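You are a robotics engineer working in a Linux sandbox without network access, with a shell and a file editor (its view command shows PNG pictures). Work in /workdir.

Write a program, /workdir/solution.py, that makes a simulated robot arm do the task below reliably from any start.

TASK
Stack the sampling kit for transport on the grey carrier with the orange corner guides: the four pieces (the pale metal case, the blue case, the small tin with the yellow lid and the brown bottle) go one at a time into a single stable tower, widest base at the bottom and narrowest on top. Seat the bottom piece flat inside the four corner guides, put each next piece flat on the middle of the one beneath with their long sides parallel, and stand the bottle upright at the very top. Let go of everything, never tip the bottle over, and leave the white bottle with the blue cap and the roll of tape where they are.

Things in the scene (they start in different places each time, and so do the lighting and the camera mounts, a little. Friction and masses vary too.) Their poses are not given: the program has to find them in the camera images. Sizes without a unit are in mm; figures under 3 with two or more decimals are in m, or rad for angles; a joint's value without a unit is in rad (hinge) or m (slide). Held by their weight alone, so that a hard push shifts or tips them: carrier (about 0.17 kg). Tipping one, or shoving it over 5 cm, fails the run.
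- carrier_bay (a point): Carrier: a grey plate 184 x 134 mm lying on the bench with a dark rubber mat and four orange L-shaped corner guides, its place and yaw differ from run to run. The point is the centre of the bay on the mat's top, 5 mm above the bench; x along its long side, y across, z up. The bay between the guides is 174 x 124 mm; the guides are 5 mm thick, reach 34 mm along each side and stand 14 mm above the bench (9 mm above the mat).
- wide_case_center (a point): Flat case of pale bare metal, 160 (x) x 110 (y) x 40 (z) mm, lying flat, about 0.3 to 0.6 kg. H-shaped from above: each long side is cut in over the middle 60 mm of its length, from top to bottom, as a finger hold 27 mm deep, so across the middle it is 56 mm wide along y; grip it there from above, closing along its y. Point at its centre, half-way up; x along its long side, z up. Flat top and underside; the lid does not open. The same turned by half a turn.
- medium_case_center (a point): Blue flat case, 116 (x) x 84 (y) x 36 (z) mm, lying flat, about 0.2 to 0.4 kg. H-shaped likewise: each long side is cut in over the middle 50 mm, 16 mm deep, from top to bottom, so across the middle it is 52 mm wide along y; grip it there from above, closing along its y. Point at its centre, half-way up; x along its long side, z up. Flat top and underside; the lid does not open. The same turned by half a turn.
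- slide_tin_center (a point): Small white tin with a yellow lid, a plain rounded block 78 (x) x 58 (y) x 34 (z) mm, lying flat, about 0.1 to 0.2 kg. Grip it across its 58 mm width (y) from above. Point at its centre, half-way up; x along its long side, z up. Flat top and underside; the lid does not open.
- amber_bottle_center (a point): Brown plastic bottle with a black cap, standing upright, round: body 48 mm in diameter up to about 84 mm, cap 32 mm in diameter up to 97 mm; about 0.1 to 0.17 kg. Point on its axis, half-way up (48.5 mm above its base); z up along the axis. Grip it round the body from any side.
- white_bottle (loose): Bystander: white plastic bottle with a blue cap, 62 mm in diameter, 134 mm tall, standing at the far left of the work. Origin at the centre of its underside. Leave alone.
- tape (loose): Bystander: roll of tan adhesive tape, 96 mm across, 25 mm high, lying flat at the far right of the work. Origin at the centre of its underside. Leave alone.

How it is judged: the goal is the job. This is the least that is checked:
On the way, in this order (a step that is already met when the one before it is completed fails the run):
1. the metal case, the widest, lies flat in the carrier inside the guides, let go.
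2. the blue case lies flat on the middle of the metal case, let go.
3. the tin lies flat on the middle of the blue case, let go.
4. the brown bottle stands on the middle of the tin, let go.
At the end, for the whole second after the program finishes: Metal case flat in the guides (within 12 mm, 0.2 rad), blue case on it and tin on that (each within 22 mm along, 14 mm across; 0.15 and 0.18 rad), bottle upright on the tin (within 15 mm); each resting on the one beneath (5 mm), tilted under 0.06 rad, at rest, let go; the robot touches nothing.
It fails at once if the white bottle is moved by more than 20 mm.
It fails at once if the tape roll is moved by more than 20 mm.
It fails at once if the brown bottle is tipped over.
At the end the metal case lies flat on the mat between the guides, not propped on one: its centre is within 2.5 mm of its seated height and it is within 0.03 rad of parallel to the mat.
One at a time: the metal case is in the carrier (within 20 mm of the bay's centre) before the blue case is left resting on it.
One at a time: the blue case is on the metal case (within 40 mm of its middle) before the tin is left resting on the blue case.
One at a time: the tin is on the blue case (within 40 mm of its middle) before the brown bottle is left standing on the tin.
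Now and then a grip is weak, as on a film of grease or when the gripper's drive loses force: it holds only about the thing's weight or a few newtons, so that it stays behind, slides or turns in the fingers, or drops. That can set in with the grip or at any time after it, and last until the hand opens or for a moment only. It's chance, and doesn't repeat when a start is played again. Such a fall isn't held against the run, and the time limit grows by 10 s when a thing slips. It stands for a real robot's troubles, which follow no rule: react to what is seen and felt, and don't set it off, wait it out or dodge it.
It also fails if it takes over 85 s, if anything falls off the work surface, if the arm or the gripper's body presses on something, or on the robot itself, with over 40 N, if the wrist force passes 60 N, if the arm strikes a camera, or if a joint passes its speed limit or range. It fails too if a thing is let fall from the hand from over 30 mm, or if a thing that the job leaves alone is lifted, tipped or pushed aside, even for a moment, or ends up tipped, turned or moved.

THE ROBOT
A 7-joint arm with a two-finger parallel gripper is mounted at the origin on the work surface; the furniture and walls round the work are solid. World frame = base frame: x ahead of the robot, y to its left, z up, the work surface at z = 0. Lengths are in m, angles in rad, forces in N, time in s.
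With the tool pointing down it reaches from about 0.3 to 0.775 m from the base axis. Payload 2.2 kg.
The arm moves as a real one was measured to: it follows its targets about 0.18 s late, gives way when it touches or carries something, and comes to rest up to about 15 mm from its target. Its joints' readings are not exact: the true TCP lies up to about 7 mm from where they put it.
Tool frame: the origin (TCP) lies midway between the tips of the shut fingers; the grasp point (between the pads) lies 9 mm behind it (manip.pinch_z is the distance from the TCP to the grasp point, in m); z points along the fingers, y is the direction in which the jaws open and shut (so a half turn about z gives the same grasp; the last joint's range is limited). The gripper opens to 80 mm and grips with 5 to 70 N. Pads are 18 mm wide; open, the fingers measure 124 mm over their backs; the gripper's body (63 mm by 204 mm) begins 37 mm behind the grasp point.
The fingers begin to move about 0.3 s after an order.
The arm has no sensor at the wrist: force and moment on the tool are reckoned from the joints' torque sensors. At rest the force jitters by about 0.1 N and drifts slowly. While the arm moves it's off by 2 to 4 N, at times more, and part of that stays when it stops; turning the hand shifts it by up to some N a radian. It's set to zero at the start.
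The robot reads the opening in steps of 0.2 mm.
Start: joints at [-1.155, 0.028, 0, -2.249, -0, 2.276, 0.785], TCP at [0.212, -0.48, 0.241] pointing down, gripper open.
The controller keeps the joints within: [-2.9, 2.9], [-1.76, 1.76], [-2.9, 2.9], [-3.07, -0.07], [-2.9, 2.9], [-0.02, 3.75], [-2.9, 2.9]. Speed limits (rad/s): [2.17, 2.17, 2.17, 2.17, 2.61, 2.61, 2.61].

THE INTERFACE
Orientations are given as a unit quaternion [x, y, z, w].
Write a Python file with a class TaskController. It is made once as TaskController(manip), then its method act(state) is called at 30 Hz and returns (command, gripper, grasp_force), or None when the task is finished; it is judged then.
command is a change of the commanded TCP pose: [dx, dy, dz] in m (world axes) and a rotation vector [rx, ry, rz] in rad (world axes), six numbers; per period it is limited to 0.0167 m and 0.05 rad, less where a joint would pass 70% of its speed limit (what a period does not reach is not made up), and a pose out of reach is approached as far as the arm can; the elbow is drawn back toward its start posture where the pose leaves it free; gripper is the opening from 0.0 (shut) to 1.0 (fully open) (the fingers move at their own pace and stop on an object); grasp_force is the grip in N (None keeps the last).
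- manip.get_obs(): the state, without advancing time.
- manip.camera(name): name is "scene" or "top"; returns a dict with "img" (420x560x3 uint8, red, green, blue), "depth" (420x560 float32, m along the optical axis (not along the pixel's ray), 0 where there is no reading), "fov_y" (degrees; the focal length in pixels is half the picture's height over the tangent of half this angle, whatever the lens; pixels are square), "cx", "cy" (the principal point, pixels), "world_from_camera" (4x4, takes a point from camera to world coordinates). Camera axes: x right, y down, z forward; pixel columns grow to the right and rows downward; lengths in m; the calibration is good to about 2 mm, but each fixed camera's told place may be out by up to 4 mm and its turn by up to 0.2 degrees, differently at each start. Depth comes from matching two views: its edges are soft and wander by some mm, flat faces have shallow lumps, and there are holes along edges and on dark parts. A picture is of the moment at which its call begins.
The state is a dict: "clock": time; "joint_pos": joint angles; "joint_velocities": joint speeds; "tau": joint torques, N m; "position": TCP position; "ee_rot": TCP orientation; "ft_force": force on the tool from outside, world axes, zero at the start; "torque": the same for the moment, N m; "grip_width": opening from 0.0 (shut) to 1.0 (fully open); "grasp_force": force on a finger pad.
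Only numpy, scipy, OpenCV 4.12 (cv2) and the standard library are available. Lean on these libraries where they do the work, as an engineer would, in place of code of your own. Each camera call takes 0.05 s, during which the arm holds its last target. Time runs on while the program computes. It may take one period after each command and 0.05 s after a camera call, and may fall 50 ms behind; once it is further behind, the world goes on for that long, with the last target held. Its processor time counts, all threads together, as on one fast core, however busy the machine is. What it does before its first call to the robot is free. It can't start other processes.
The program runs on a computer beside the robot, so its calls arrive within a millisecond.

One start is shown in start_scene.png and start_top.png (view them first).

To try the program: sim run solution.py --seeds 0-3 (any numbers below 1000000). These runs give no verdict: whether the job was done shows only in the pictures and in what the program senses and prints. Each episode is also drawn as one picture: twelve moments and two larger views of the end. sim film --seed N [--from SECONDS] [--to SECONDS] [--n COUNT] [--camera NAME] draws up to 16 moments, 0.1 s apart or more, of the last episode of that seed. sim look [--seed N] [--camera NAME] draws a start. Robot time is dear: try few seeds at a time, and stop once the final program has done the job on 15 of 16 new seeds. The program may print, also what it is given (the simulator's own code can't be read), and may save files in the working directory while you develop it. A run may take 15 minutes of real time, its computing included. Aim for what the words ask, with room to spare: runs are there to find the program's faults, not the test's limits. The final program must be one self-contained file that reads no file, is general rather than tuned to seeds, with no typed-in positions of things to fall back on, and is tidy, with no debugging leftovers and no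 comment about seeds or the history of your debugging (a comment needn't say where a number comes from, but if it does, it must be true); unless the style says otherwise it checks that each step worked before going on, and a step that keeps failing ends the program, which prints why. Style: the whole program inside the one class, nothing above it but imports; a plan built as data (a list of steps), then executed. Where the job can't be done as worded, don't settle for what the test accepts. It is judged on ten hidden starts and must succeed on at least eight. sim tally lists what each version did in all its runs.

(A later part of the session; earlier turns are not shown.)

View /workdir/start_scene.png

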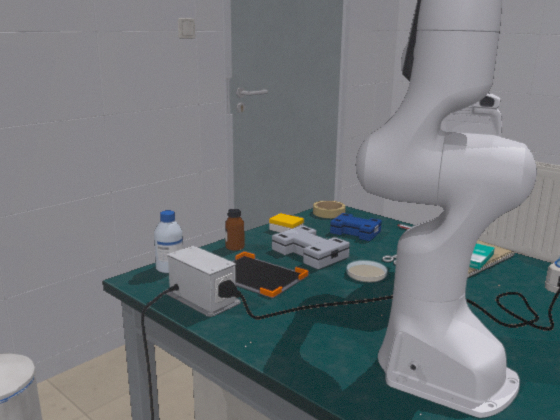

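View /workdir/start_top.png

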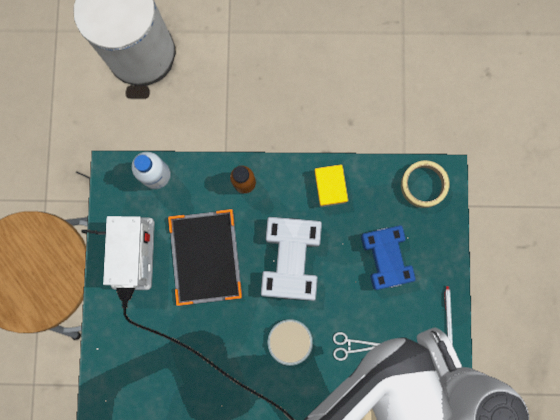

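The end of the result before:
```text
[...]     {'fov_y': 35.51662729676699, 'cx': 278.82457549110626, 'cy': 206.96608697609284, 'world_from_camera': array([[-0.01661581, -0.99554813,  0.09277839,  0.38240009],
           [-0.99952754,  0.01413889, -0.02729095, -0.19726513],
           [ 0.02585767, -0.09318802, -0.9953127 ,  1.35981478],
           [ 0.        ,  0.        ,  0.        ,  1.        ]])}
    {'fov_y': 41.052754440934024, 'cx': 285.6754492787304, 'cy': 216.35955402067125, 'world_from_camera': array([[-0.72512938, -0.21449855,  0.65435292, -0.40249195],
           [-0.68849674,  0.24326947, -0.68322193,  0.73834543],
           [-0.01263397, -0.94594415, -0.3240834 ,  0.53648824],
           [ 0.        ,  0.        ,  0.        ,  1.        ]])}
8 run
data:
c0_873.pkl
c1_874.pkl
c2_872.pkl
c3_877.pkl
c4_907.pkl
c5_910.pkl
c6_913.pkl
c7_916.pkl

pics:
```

```bash
cd /workdir; cat > v.py <<'E'
import numpy as np,pickle,glob,cv2
fs=sorted(glob.glob('data/c*.pkl'))
def cloud(c):
    d=c['depth'];f=210/np.tan(np.radians(c['fov_y'])/2)
    u,v=np.meshgrid(np.arange(560),np.arange(420))
    P=np.stack([(u-c['cx'])/f*d,(v-c['cy'])/f*d,d],-1);T=c['world_from_camera']
    return P@T[:3,:3].T+T[:3,3]
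if __name__=='__main__':
    ims=[];hs=[]
    for f in fs:
        d=pickle.load(open(f,'rb'));c=d['top'][0]
        ims.append(cv2.resize(c['img'][120:380,60:500,::-1],None,fx=1.5,fy=1.5))
    cv2.imwrite('a.png',np.vstack([np.hstack(ims[i:i+2]) for i in range(0,8,2)]))
    d=pickle.load(open(fs[0],'rb'));c=d['top'][0]
    z=cloud(c)[...,2];h=cv2.applyColorMap(np.clip((z+.01)/.07*255,0,255).astype('uint8'),cv2.COLORMAP_TURBO);h[c['depth']==0]=0
    cv2.imwrite('b.png',cv2.resize(np.vstack([c['img'][130:350,70:490,::-1],h[130:350,70:490]]),None,fx=3.5,fy=3.5,interpolation=cv2.INTER_NEAREST))
    c=d['scene'][0]
    z=cloud(c)[...,2];h=cv2.applyColorMap(np.clip((z+.01)/.12*255,0,255).astype('uint8'),cv2.COLORMAP_TURBO);h[c['depth']==0]=0
    cv2.imwrite('c.png',cv2.resize(np.vstack([c['img'][180:330,120:420,::-1],h[180:330,120:420]]),None,fx=4.5,fy=4.5,interpolation=cv2.INTER_NEAREST))
E
python3 v.py; ls -la . pics
```

View /workdir/a.png

View /workdir/b.png

View /workdir/c.png

```text
.:
total 5932
drwxr-xr-x  4 agent agent    4096 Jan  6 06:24 .
drwxr-xr-x 23 root  root     4096 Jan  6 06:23 ..
-rw-r--r--  1 agent agent 2607876 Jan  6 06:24 a.png
-rw-r--r--  1 agent agent 1810207 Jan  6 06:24 b.png
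-rw-r--r--  1 agent agent  953236 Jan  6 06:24 c.png
-rw-r--r--  1 agent agent     542 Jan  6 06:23 cap.py
drwxr-xr-x  2 agent agent    4096 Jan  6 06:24 data
drwxr-xr-x  2 agent agent    4096 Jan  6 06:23 pics
-rw-r--r--  1 agent agent  340016 Jan  1  1970 start_scene.png
-rw-r--r--  1 agent agent  328029 Jan  1  1970 start_top.png
-rw-r--r--  1 agent agent    1202 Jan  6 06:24 v.py

pics:
total 8
drwxr-xr-x 2 agent agent 4096 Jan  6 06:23 .
drwxr-xr-x 4 agent agent 4096 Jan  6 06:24 ..
```

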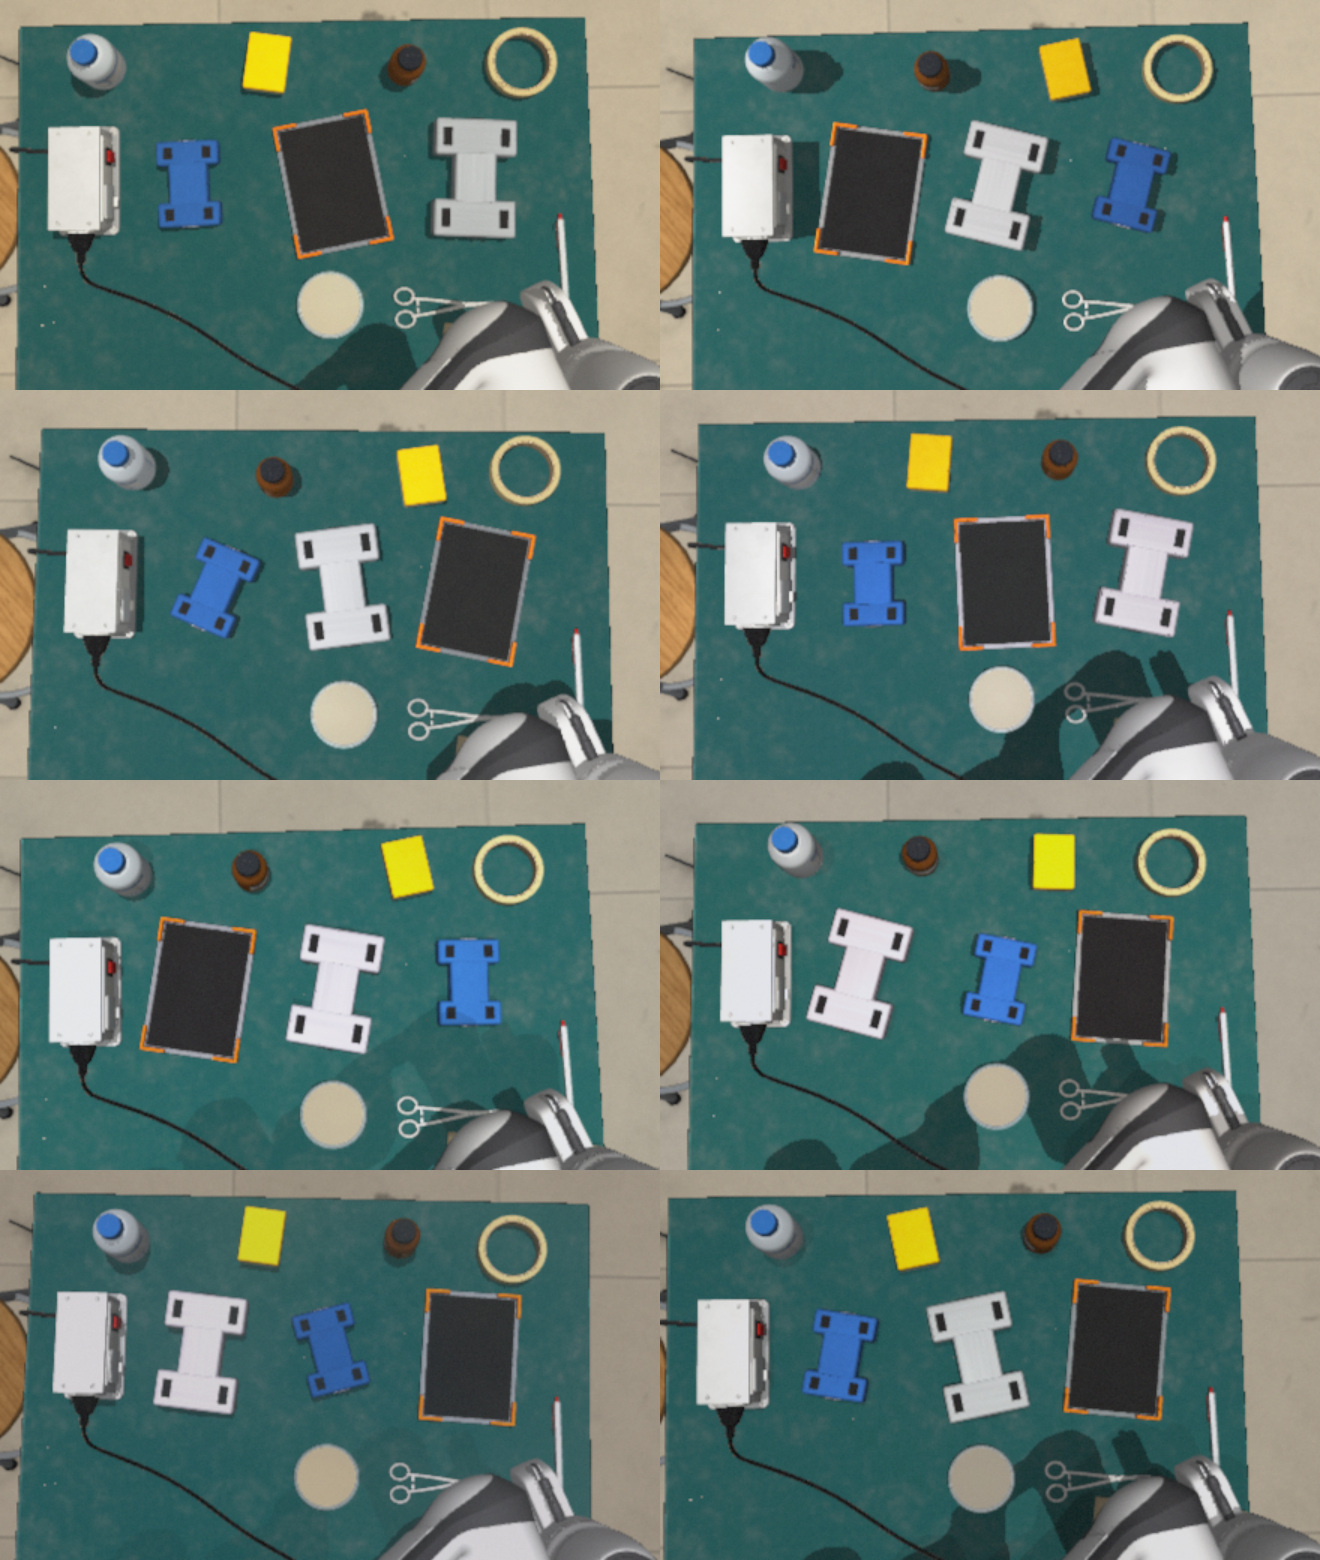

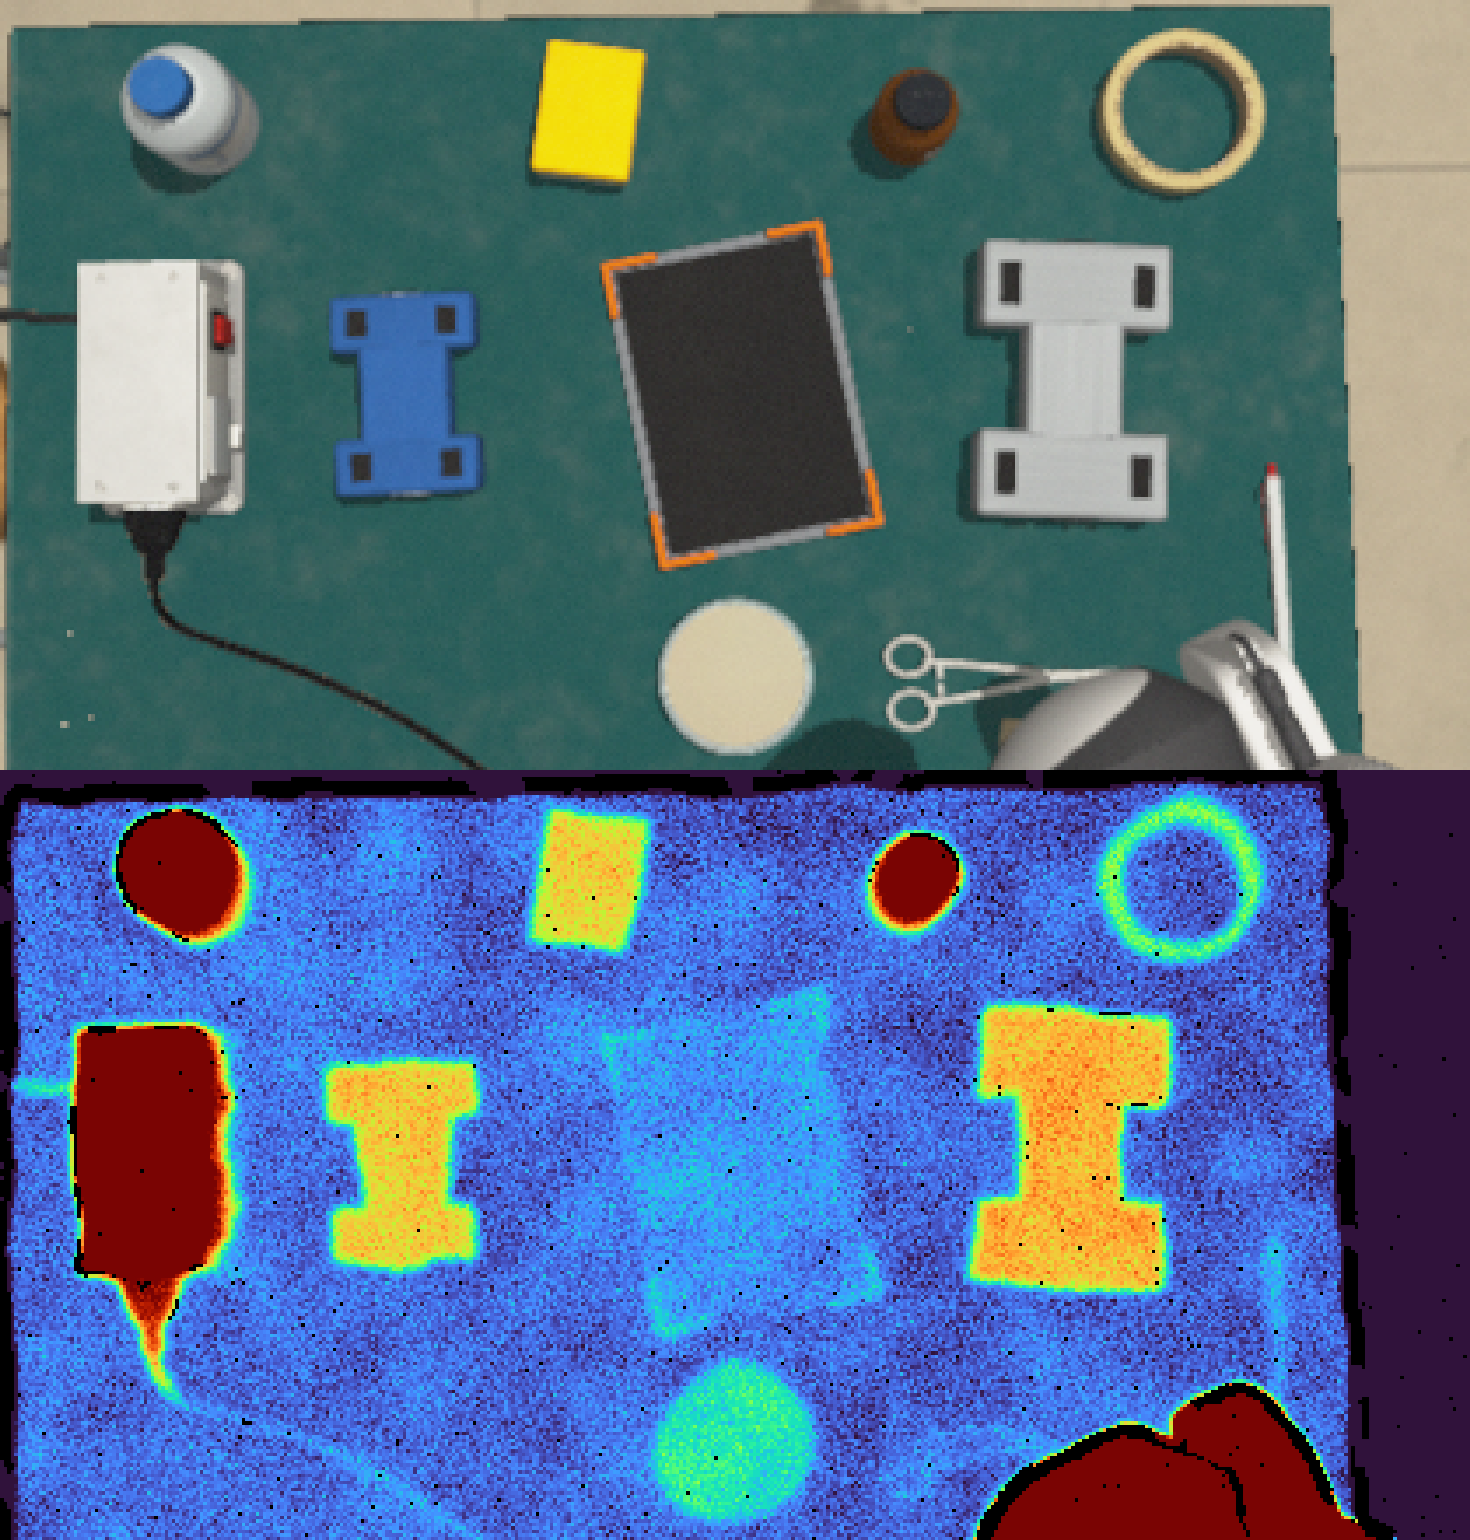

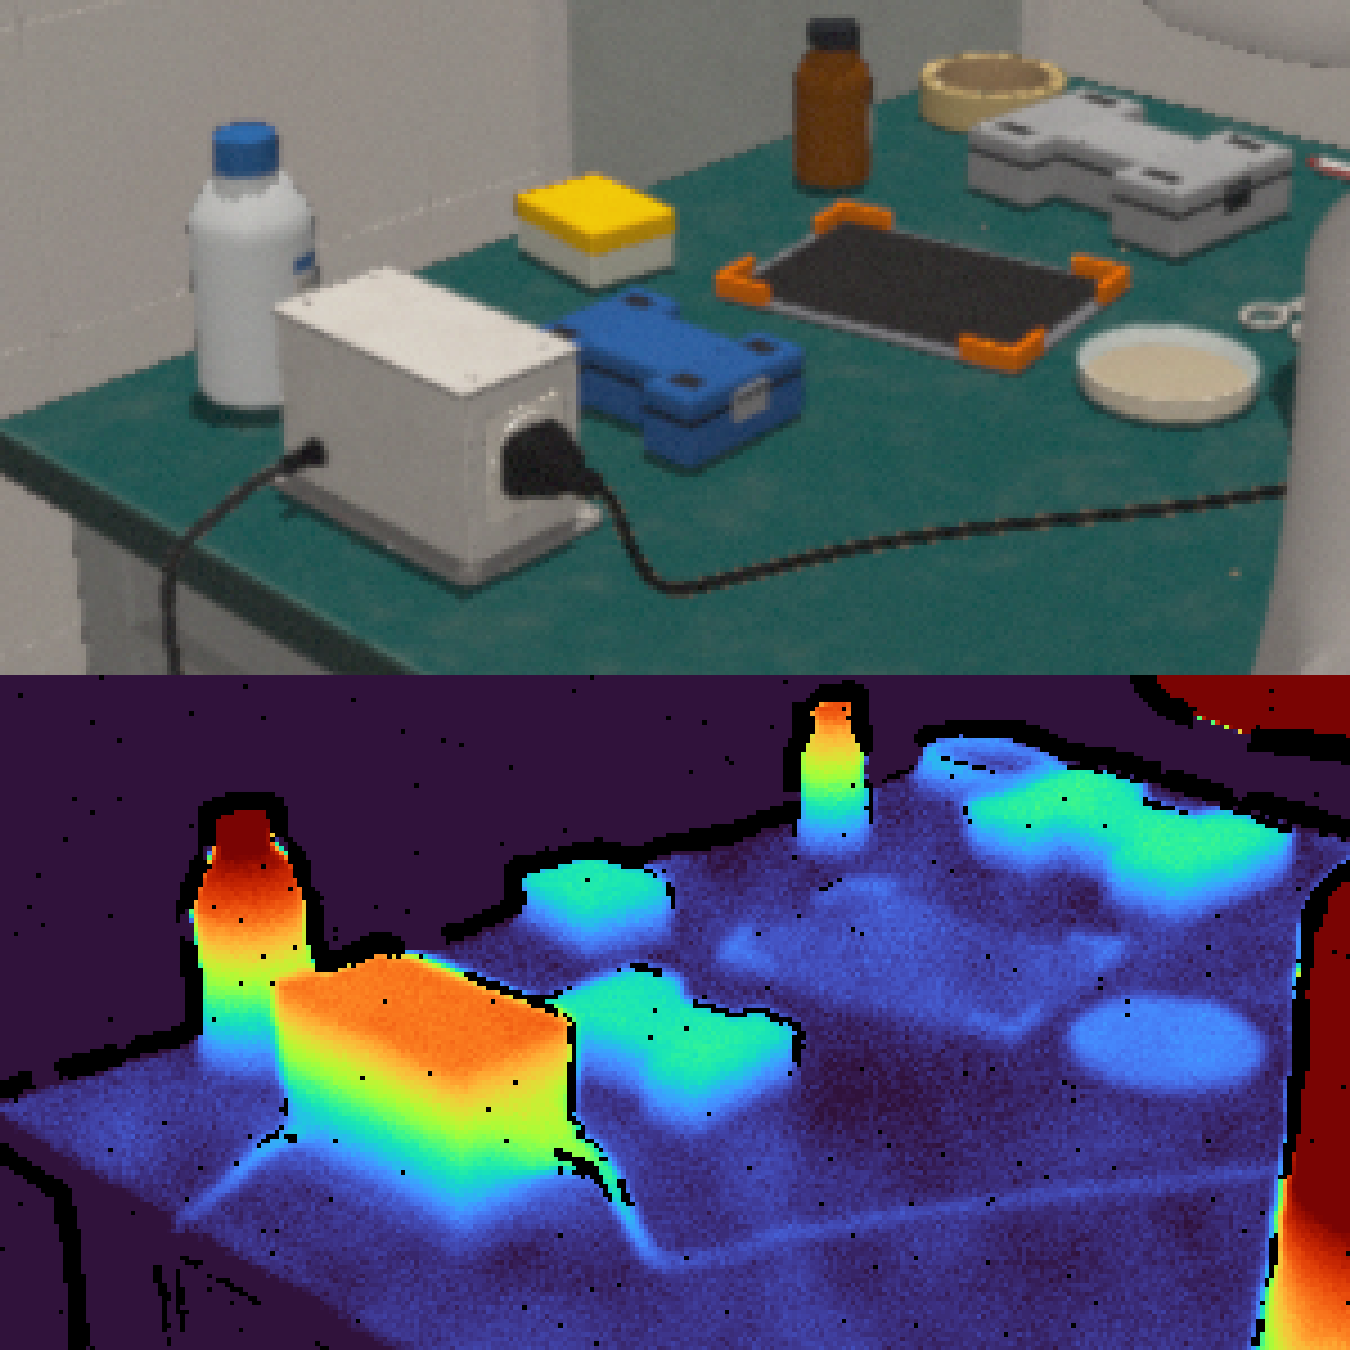

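```bash
cd /workdir; cat > m.py <<'E'
from v import *
np.set_printoptions(precision=4,suppress=True,linewidth=160)
for f in fs:
    d=pickle.load(open(f,'rb'));c=d['top'][0];P=cloud(c);z=P[...,2]
    hsv=cv2.cvtColor(c['img'],cv2.COLOR_RGB2HSV);H,S,V=[hsv[...,i].astype(int) for i in range(3)]
    print(f)
    ok=(c['depth']>0)&(P[...,0]>.38)
    for n,m in dict(yel=(H>18)&(H<38)&(S>170)&(z>.015),blue=(H>100)&(H<120)&(S>120)&(z>.015)&(z<.06),metal=(S<50)&(V>110)&(z>.028)&(z<.055),box=(S<50)&(z>.07)&(z<.11),brown=(H<20)&(S>120)&(z>.05),mat=(V<75)&(S<80)&(abs(z)<.02),table=(H>70)&(H<100)&(S>80)&(abs(z)<.02)).items():
        k,l,st,_=cv2.connectedComponentsWithStats((m&ok).astype('uint8'));i=1+st[1:,4].argmax();m=l==i
        print('  ',n,st[i,4],np.median(P[m],0),P[m].min(0)[:2],P[m].max(0)[:2],np.median(hsv[m],0))
    a=np.stack([x['depth'] for x in d['top']]);print('temporal',np.median(a.std(0,ddof=1)[m]),'resid of mean',np.std(cv2.blur(cloud({**c,'depth':np.median(a,0)})[...,2],(7,7))[cv2.erode(m.astype('uint8'),np.ones((9,9)))>0]))
E
python3 m.py; python3 -c "import cv2,scipy;print(hasattr(cv2,'rapid'),scipy.__version__)"
```

```text
data/c0_873.pkl
   yel 1040 [ 0.5939 -0.1344  0.0322] [ 0.5539 -0.1671] [ 0.639  -0.1017] [ 27. 241. 244.]
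   blue 1667 [ 0.4382 -0.0266  0.0337] [ 0.38  -0.068] [0.4899 0.0185] [107. 168. 174.]
   metal 2334 [ 0.4532 -0.4129  0.0375] [ 0.38   -0.4718] [ 0.5135 -0.3596] [ 53.   4. 191.]
   box 2280 [0.4426 0.1107 0.0852] [0.38   0.0777] [0.5063 0.1514] [ 23.  10. 226.]
   brown 199 [ 0.5741 -0.3147  0.0696] [ 0.5622 -0.3488] [ 0.6055 -0.3022] [ 13. 178.  81.]
   mat 3606 [ 0.4443 -0.2205  0.0037] [ 0.38   -0.2889] [ 0.5201 -0.1496] [15. 16. 50.]
   table 30164 [ 0.5385 -0.1894 -0.0012] [ 0.38   -0.5833] [0.6581 0.2175] [ 87. 126.  96.]
temporal 0.0027212482 resid of mean 0.0018236957473630625
data/c1_874.pkl
   yel 997 [ 0.595  -0.3188  0.0395] [ 0.5537 -0.3544] [ 0.6384 -0.2856] [ 24. 231. 236.]
   blue 1726 [ 0.435  -0.4028  0.0406] [ 0.38   -0.4641] [ 0.498  -0.3507] [108. 171. 164.]
   metal 2553 [ 0.4549 -0.2185  0.0441] [ 0.38   -0.2878] [ 0.5276 -0.1473] [120.   1. 210.]
   box 2406 [0.4439 0.1061 0.0922] [0.38   0.0706] [0.5126 0.1496] [ 23.   3. 237.]
   brown 170 [ 0.5851 -0.1386  0.0764] [ 0.5764 -0.1565] [ 0.6147 -0.1135] [ 13. 180.  85.]
   mat 3606 [ 0.4472 -0.0439  0.0109] [ 0.38   -0.1134] [0.5246 0.0268] [75. 11. 47.]
   table 29214 [ 0.5427 -0.2464  0.0055] [ 0.38   -0.5888] [0.666 0.211] [ 89. 126. 101.]
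temporal 0.0027713457 resid of mean 0.0013092346298464225
data/c2_872.pkl
   yel 1038 [ 0.592  -0.3235  0.0398] [ 0.5536 -0.3601] [ 0.6347 -0.2921] [ 27. 230. 246.]
   blue 1839 [ 0.4381 -0.0459  0.0417] [ 0.3818 -0.1039] [0.5067 0.0184] [108. 172. 194.]
   metal 2679 [ 0.457  -0.2146  0.046 ] [ 0.3804 -0.2779] [ 0.5252 -0.1533] [113.   5. 220.]
   box 2457 [0.443  0.1042 0.0921] [0.381  0.0696] [0.5113 0.1484] [ 30.   2. 229.]
   brown 173 [ 0.5734 -0.1243  0.0721] [ 0.5649 -0.1436] [ 0.6034 -0.1006] [ 13. 176.  96.]
   mat 3831 [ 0.4487 -0.4001  0.0113] [ 0.3811 -0.4732] [ 0.5282 -0.3299] [60. 10. 52.]
   table 30077 [ 0.5425 -0.1687  0.006 ] [ 0.38  -0.589] [0.6647 0.2109] [ 89. 125.  98.]
temporal 0.0026994925 resid of mean 0.0009948484504645457
data/c3_877.pkl
   yel 975 [ 0.5928 -0.1274  0.0329] [ 0.5553 -0.1584] [ 0.6349 -0.0969] [ 25. 226. 241.]
   blue 1575 [ 0.4352 -0.05    0.0342] [ 0.38   -0.0906] [ 0.4856 -0.0038] [108. 176. 200.]
   metal 2465 [ 0.4532 -0.4206  0.0404] [ 0.3801 -0.4876] [ 0.5247 -0.358 ] [140.   9. 219.]
   box 2246 [0.4428 0.1035 0.0861] [0.38  0.068] [0.5068 0.1449] [  0.   1. 231.]
   brown 168 [ 0.5842 -0.3001  0.0705] [ 0.5749 -0.3296] [ 0.6125 -0.2839] [ 13. 178.  99.]
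   mat 3447 [ 0.4449 -0.2297  0.005 ] [ 0.38 -0.29] [ 0.5121 -0.1689] [96. 10. 52.]
   table 29657 [ 0.5395 -0.2014 -0.0002] [ 0.38   -0.5929] [0.6613 0.2068] [ 90. 126. 100.]
temporal 0.0027793641 resid of mean 0.0012360154529603487
data/c4_907.pkl
   yel 970 [ 0.5941 -0.3293  0.0266] [ 0.5567 -0.3646] [ 0.6378 -0.2968] [ 29. 232. 230.]
   blue 1692 [ 0.4382 -0.4077  0.0299] [ 0.38   -0.4515] [ 0.4924 -0.3663] [107. 178. 211.]
   metal 2330 [ 0.4538 -0.2268  0.0354] [ 0.38   -0.2891] [ 0.5157 -0.1639] [130.   9. 232.]
   box 2103 [0.4384 0.109  0.0818] [0.38   0.0743] [0.5025 0.1469] [110.   4. 233.]
   brown 166 [ 0.5809 -0.1209  0.0658] [ 0.5706 -0.1366] [ 0.6155 -0.0935] [ 13.  188.   95.5]
   mat 3851 [ 0.4488 -0.0388  0.0004] [ 0.38   -0.1101] [0.5268 0.0289] [130.  11.  47.]
   table 29985 [ 0.5381 -0.2327 -0.0044] [ 0.38   -0.5874] [0.6575 0.2122] [ 89. 132. 106.]
temporal 0.0027399885 resid of mean 0.0012892915882209523
data/c5_910.pkl
   yel 942 [ 0.5904 -0.3051  0.0297] [ 0.5515 -0.3372] [ 0.6298 -0.2778] [ 30. 232. 228.]
   blue 1484 [ 0.4322 -0.2261  0.0313] [ 0.3802 -0.2783] [ 0.49   -0.1759] [108. 177. 214.]
   metal 2391 [ 0.4543 -0.0355  0.0366] [ 0.3801 -0.1033] [0.5257 0.0344] [143.   8. 228.]
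   box 2158 [0.4387 0.1068 0.0837] [0.38  0.071] [0.5065 0.1471] [111.   7. 232.]
   brown 150 [ 0.5862 -0.127   0.0666] [ 0.5773 -0.141 ] [ 0.6177 -0.0993] [ 13.  188.5  96. ]
   mat 3361 [ 0.4435 -0.4     0.0017] [ 0.38   -0.4647] [ 0.5128 -0.3377] [60. 17. 46.]
   table 29244 [ 0.5397 -0.1874 -0.0032] [ 0.38   -0.5884] [0.66   0.2099] [ 88. 130. 104.]
temporal 0.0028374135 resid of mean 0.0011910229693798291
data/c6_913.pkl
   yel 967 [ 0.5971 -0.124   0.0325] [ 0.5607 -0.1544] [ 0.6398 -0.092 ] [ 29. 205. 210.]
   blue 1699 [ 0.4413 -0.2243  0.0344] [ 0.3814 -0.2788] [ 0.5081 -0.1684] [108. 172. 158.]
   metal 2356 [ 0.4554 -0.0457  0.038 ] [ 0.38   -0.1036] [0.5186 0.0171] [140.   6. 212.]
   box 2224 [0.4412 0.1056 0.0848] [0.38   0.0689] [0.5071 0.1454] [143.   4. 213.]
   brown 102 [ 0.5853 -0.3125  0.0667] [ 0.5771 -0.3394] [ 0.6134 -0.2982] [ 12.  135.5  85. ]
   mat 3709 [ 0.4498 -0.4196  0.0048] [ 0.38   -0.4824] [ 0.5234 -0.3589] [100.  19.  51.]
   table 28825 [ 0.5416 -0.2005 -0.0006] [ 0.38   -0.5906] [0.6625 0.2105] [ 90. 113.  95.]
temporal 0.00283658 resid of mean 0.0015552616118350022
data/c7_916.pkl
   yel 1016 [ 0.5935 -0.1312  0.0315] [ 0.5523 -0.1653] [ 0.6377 -0.0976] [ 27. 238. 223.]
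   blue 1797 [ 0.4361 -0.0314  0.0326] [ 0.38   -0.0825] [0.4981 0.0212] [108. 177. 185.]
   metal 2390 [ 0.4516 -0.216   0.0372] [ 0.3801 -0.2806] [ 0.5166 -0.1504] [ 90.   4. 198.]
   box 2285 [0.4402 0.1073 0.0853] [0.38   0.0743] [0.5078 0.1482] [ 30.   2. 221.]
   brown 177 [ 0.5851 -0.3011  0.0698] [ 0.5736 -0.3298] [ 0.6149 -0.2852] [ 13. 188.  82.]
   mat 3914 [ 0.4512 -0.4106  0.0022] [ 0.38   -0.4794] [ 0.5279 -0.3459] [80. 12. 41.]
   table 31244 [ 0.5426 -0.177  -0.0024] [ 0.38   -0.5897] [0.6633 0.2114] [ 89. 132.  91.]
temporal 0.0027220142 resid of mean 0.0016316797133095796
False 1.16.1
```

```bash
cd /workdir; mkdir -p exp; cat > e1.py <<'E'
import numpy as np, pickle, os, cv2
from scipy.spatial.transform import Rotation as R
class TaskController:
    def __init__(s, m):
        s.m=m; s.st=m.get_obs(); s.cp=s.st['position'].copy(); s.cr=R.from_quat(s.st['ee_rot'])
        s.p=s.cp.copy(); s.yaw=s.cr.as_euler('ZYX')[0]; s.g=1.; s.f=50.; s.log=[]; s.shots={}; s.tag=''
        s.bp=np.zeros(3); s.br=np.zeros(3); s.hist=[]
        s.gen=s.run()
    def act(s,st):
        s.st=st
        try: next(s.gen)
        except StopIteration:
            pickle.dump((s.log,s.shots),open('/workdir/exp/e_%d.pkl'%os.getpid(),'wb')); return None
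        rr=R.from_euler('ZYX',[s.yaw,0,np.pi])
        s.hist.append((s.p.copy(),rr))
        if len(s.hist)>9 and np.linalg.norm(s.hist[-9][0]-s.p)<.002 and s.integ:
            s.bp+=.08*(s.p-st['position']); s.br+=.08*(rr*R.from_quat(st['ee_rot']).inv()).as_rotvec()
        tp=s.p+s.bp; tr=R.from_rotvec(s.br)*rr
        d=np.r_[tp-s.cp,(tr*s.cr.inv()).as_rotvec()]; s.cp=tp; s.cr=tr
        s.log.append(dict(st,ref=s.p.copy(),cmd=tp,yaw=s.yaw,br=s.br.copy(),tag=s.tag))
        return d,s.g,s.f
    integ=True
    def move(s,p,yaw=None,v=.25):
        p0,y0=s.p.copy(),s.yaw; yaw=y0 if yaw is None else yaw; p=np.array(p)
        n=int(30*max(.5,np.linalg.norm(p-p0)/v,abs(yaw-y0)/.7))
        for i in range(1,n+1):
            t=i/n;a=t*t*(3-2*t); s.p=p0+a*(p-p0); s.yaw=y0+a*(yaw-y0); yield
    def wait(s,t):
        for _ in range(int(t*30)): yield
    def shot(s,n):
        s.shots[n]=dict(top=s.m.camera('top'),scene=s.m.camera('scene'),obs=s.m.get_obs())
    def find(s):
        c=s.m.camera('top');d=c['depth'];f=210/np.tan(np.radians(c['fov_y'])/2)
        u,v=np.meshgrid(np.arange(560),np.arange(420));T=c['world_from_camera']
        D=np.stack([(u-c['cx'])/f,(v-c['cy'])/f,np.ones_like(d)],-1)@T[:3,:3].T
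        z=T[2,3]+D[...,2]*d
        H,S,V=cv2.split(cv2.cvtColor(c['img'],cv2.COLOR_RGB2HSV));o={}
        for n,m,h in[('tin',(H>18)&(H<38)&(S>170)&(z>.015),.034),('blue',(H>100)&(H<120)&(S>120)&(z>.015)&(z<.06),.036),('metal',(S<50)&(V>150)&(z>.025)&(z<.055),.04),('mat',(V<65)&(S<80)&(abs(z)<.02),.005),('bot',(V<80)&(S<80)&(z>.08)&(z<.115),.097)]:
            Q=T[:3,3]+D*((h-T[2,3])/D[...,2])[...,None]
            k,l,st,_=cv2.connectedComponentsWithStats((m&(d>0)&(Q[...,0]>.34)&(Q[...,1]<.06)).astype('uint8'));i=1+st[1:,4].argmax()
            (x,y),(a,b),t=cv2.minAreaRect(Q[l==i][:,:2].astype('float32'));t=np.radians(t)+(np.pi/2 if a<b else 0)
            o[n]=(x,y,(t+np.pi/2)%np.pi-np.pi/2);print(n,o[n],a,b)
        return o
    def run(s):
        s.shot('start');o=s.find();home=s.p.copy();hy=s.yaw
        z=.005
        for n,h,g in[('metal',.04,.025),('blue',.036,.023),('tin',.034,.022),('bot',.097,.07)]:
            x,y,a=o[n];X,Y,A=o['mat']
            if n=='bot':a=A=0
            s.tag=n+' over';yield from s.move([x,y,.2],a);yield from s.move([x,y,h+.02]);yield from s.wait(1.2);s.shot(n+'_0over')
            s.tag=n+' down';yield from s.move([x,y,g-.009],v=.08);yield from s.wait(1);s.shot(n+'_1down')
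            s.tag=n+' close';s.integ=False;s.g=0;yield from s.wait(1.5);s.shot(n+'_2grip');s.integ=True
            s.tag=n+' lift';yield from s.move([x,y,g+.01],v=.05);yield from s.wait(.7);yield from s.move([x,y,max(.1,z+g+.02)])
            s.tag=n+' carry';yield from s.move([X,Y,max(.1,z+g+.02)],A);yield from s.move([X,Y,z+g-.009+.018]);yield from s.wait(1.5);s.shot(n+'_3hover')
            s.tag=n+' touch';s.integ=False;f0=s.st['ft_force'][2]
            while s.st['ft_force'][2]-f0<9 and s.p[2]>z+g-.035:
                s.p=s.p-[0,0,.0005];yield
            s.tag=n+' open';s.g=1;yield from s.wait(1);s.shot(n+'_4open')
            s.tag=n+' up';yield from s.move([X,Y,.25]);s.integ=True;z+=h
        yield from s.move(home,hy);yield from s.wait(.5);s.shot('end')
E
sim run e1.py --seeds 1-2; ls exp pics
```

```text
seed 1: stopped at 58.95 s: the program stopped with an error, or used up its computing time (58.95 s)
  peaks (forces smoothed over 0.04 s; joint_speed as a share of its limit): {'wrist_N': 10.85, 'joint_speed': 0.59}
  printed:
    Traceback (most recent call last):
      File "/workdir/e1.py", line 11, in act
        try: next(s.gen)
             ~~~~^^^^^^^
    StopIteration
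    
    During handling of the above exception, another exception occurred:
    
    Traceback (most recent call last):
      File "/workdir/e1.py", line 13, in act
        pickle.dump((s.log,s.shots),open('/workdir/exp/e_%d.pkl'%os.getpid(),'wb')); return None
        ~~~~~~~~~~~^^^^^^^^^^^^^^^^^^^^^^^^^^^^^^^^^^^^^^^^^^^^^^^^^^^^^^^^^^^^^^^^
    OSError: [Errno 27] File too large
    tin (0.5938359498977661, -0.13478583097457886, np.float64(-0.14945713300746455)) 0.057690415531396866 0.07724655419588089
    blue (0.4301031529903412, -0.026916727423667908, np.float64(-0.003970107395035782)) 0.0850820243358612 0.11683987081050873
    metal (0.4308191239833832, -0.41395533084869385, np.float64(-0.054456317969940216)) 0.10552459955215454 0.15610037744045258
    mat (0.4268784821033478, -0.2214161455631256, np.float64(0.1861845046398818)) 0.16805516183376312 0.11878456175327301
    bot (0.5855647325515747, -0.3244079053401947, np.float64(-0.8121701894667153)) 0.027686508372426033 0.02928313985466957
seed 2: stopped at 62.92 s: the program stopped with an error, or used up its computing time (62.92 s)
  peaks (forces smoothed over 0.04 s; joint_speed as a share of its limit): {'wrist_N': 9.57, 'joint_speed': 0.52}
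  printed:
    Traceback (most recent call last):
      File "/workdir/e1.py", line 11, in act
        try: next(s.gen)
             ~~~~^^^^^^^
    StopIteration
    
    During handling of the above exception, another exception occurred:
    
    Traceback (most recent call last):
      File "/workdir/e1.py", line 13, in act
        pickle.dump((s.log,s.shots),open('/workdir/exp/e_%d.pkl'%os.getpid(),'wb')); return None
        ~~~~~~~~~~~^^^^^^^^^^^^^^^^^^^^^^^^^^^^^^^^^^^^^^^^^^^^^^^^^^^^^^^^^^^^^^^^
    OSError: [Errno 27] File too large
    tin (0.5963135361671448, -0.31930631399154663, np.float64(0.18472783874739251)) 0.07778850942850113 0.05748246610164642
    blue (0.43211668729782104, -0.404457688331604, np.float64(-0.2806222109096659)) 0.08663218468427658 0.11651508510112762
    metal (0.43710875511169434, -0.21827438473701477, np.float64(-0.26600758179563844)) 0.10786227136850357 0.15766917169094086
    mat (0.43261900544166565, -0.04224057495594025, np.float64(-0.16015997795432924)) 0.11935277283191681 0.16752567887306213
    bot (0.5962857007980347, -0.13475759327411652, np.float64(0.7647773070769648)) 0.03000488504767418 0.029864544048905373
seed 1 drawn, picture: /workdir/pics/film_10_1.png
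seed 2 drawn, picture: /workdir/pics/film_10_2.png
2 run
exp:
e_1019.pkl
e_1020.pkl

pics:
film_10_1.png
film_10_2.png
```

View /workdir/pics/film_10_1.png

```bash
cd /workdir; ls -l exp; python3 -c "import matplotlib; print(matplotlib.__version__)"; cat > rec.py <<'E'
import pickle,glob,io,numpy as np
for f in glob.glob('exp/e_*.pkl'):
    u=pickle._Unpickler(open(f,'rb'))
    try:u.load()
    except Exception as e: print(type(e))
    log=None;shots={}
    st=[x for m in u.metastack for x in m]+u.stack
    print([type(x).__name__ if not isinstance(x,str) else x for x in st])
    log=st[0]
    for a,b in zip(st,st[1:]):
        if isinstance(a,str) and isinstance(b,dict) and 'obs' in b: shots[a]=b
    print(len(log),list(shots))
    pickle.dump((log,shots),open(f.replace('e_','r_'),'wb'))
E
python3 rec.py
```

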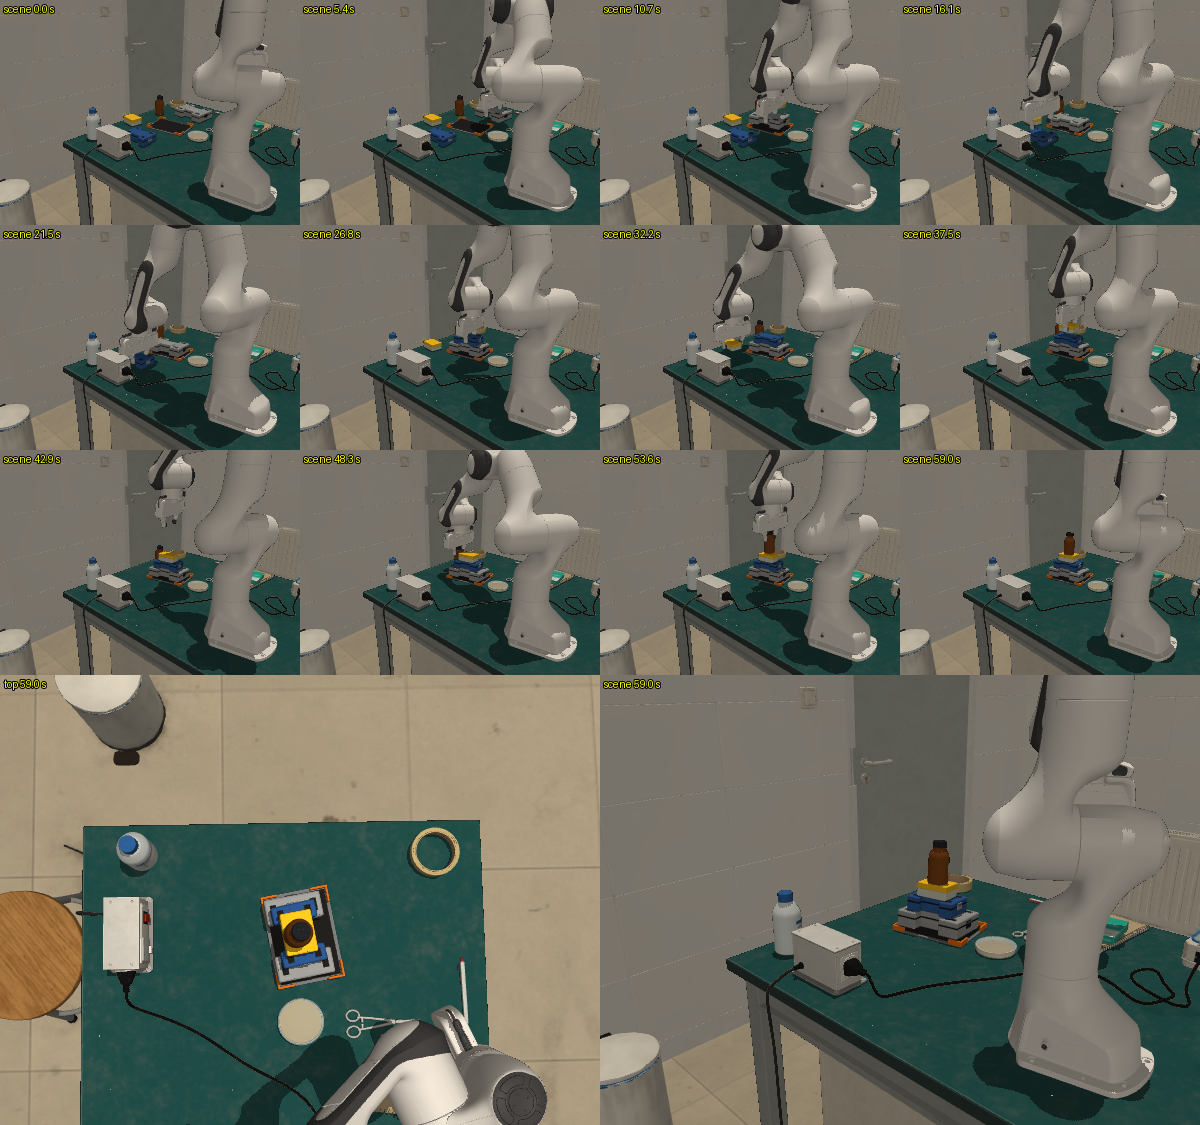

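```text
total 131072
-rw-r--r-- 1 agent agent 67108864 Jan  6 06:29 e_1019.pkl
-rw-r--r-- 1 agent agent 67108864 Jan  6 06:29 e_1020.pkl
<class 'EOFError'>
['list', 'dict', 'start', 'dict', 'metal_0over', 'dict', 'metal_1down', 'dict', 'metal_2grip', 'dict', 'metal_3hover', 'dict', 'metal_4open', 'dict', 'blue_0over', 'dict', 'blue_1down', 'dict', 'blue_2grip', 'dict', 'blue_3hover', 'dict', 'blue_4open', 'dict', 'tin_0over', 'dict', 'tin_1down', 'dict', 'tin_2grip', 'dict', 'tin_3hover', 'dict', 'tin_4open', 'dict', 'bot_0over', 'dict', 'bot_1down', 'dict', 'bot_2grip', 'dict', 'bot_3hover', 'dict', 'bot_4open', 'dict', 'top', 'dict', 'img', 'ndarray', 'int', 'tuple', 'UInt8DType', 'bool', 'bytes']
1701 ['start', 'metal_0over', 'metal_1down', 'metal_2grip', 'metal_3hover', 'metal_4open', 'blue_0over', 'blue_1down', 'blue_2grip', 'blue_3hover', 'blue_4open', 'tin_0over', 'tin_1down', 'tin_2grip', 'tin_3hover', 'tin_4open', 'bot_0over', 'bot_1down', 'bot_2grip', 'bot_3hover']
<class 'EOFError'>
['list', 'dict', 'start', 'dict', 'metal_0over', 'dict', 'metal_1down', 'dict', 'metal_2grip', 'dict', 'metal_3hover', 'dict', 'metal_4open', 'dict', 'blue_0over', 'dict', 'blue_1down', 'dict', 'blue_2grip', 'dict', 'blue_3hover', 'dict', 'blue_4open', 'dict', 'tin_0over', 'dict', 'tin_1down', 'dict', 'tin_2grip', 'dict', 'tin_3hover', 'dict', 'tin_4open', 'dict', 'bot_0over', 'dict', 'bot_1down', 'dict', 'bot_2grip', 'dict', 'bot_3hover', 'dict', 'top', 'dict', 'scene', 'dict', 'img', 'ndarray', 'depth', 'ndarray', 'int', 'tuple', 'Float32DType', 'bool', 'bytes']
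1820 ['start', 'metal_0over', 'metal_1down', 'metal_2grip', 'metal_3hover', 'metal_4open', 'blue_0over', 'blue_1down', 'blue_2grip', 'blue_3hover', 'blue_4open', 'tin_0over', 'tin_1down', 'tin_2grip', 'tin_3hover', 'tin_4open', 'bot_0over', 'bot_1down', 'bot_2grip']
Traceback (most recent call last):
  File "<string>", line 1, in <module>
    import matplotlib; print(matplotlib.__version__)
    ^^^^^^^^^^^^^^^^^
ModuleNotFoundError: No module named 'matplotlib'
```

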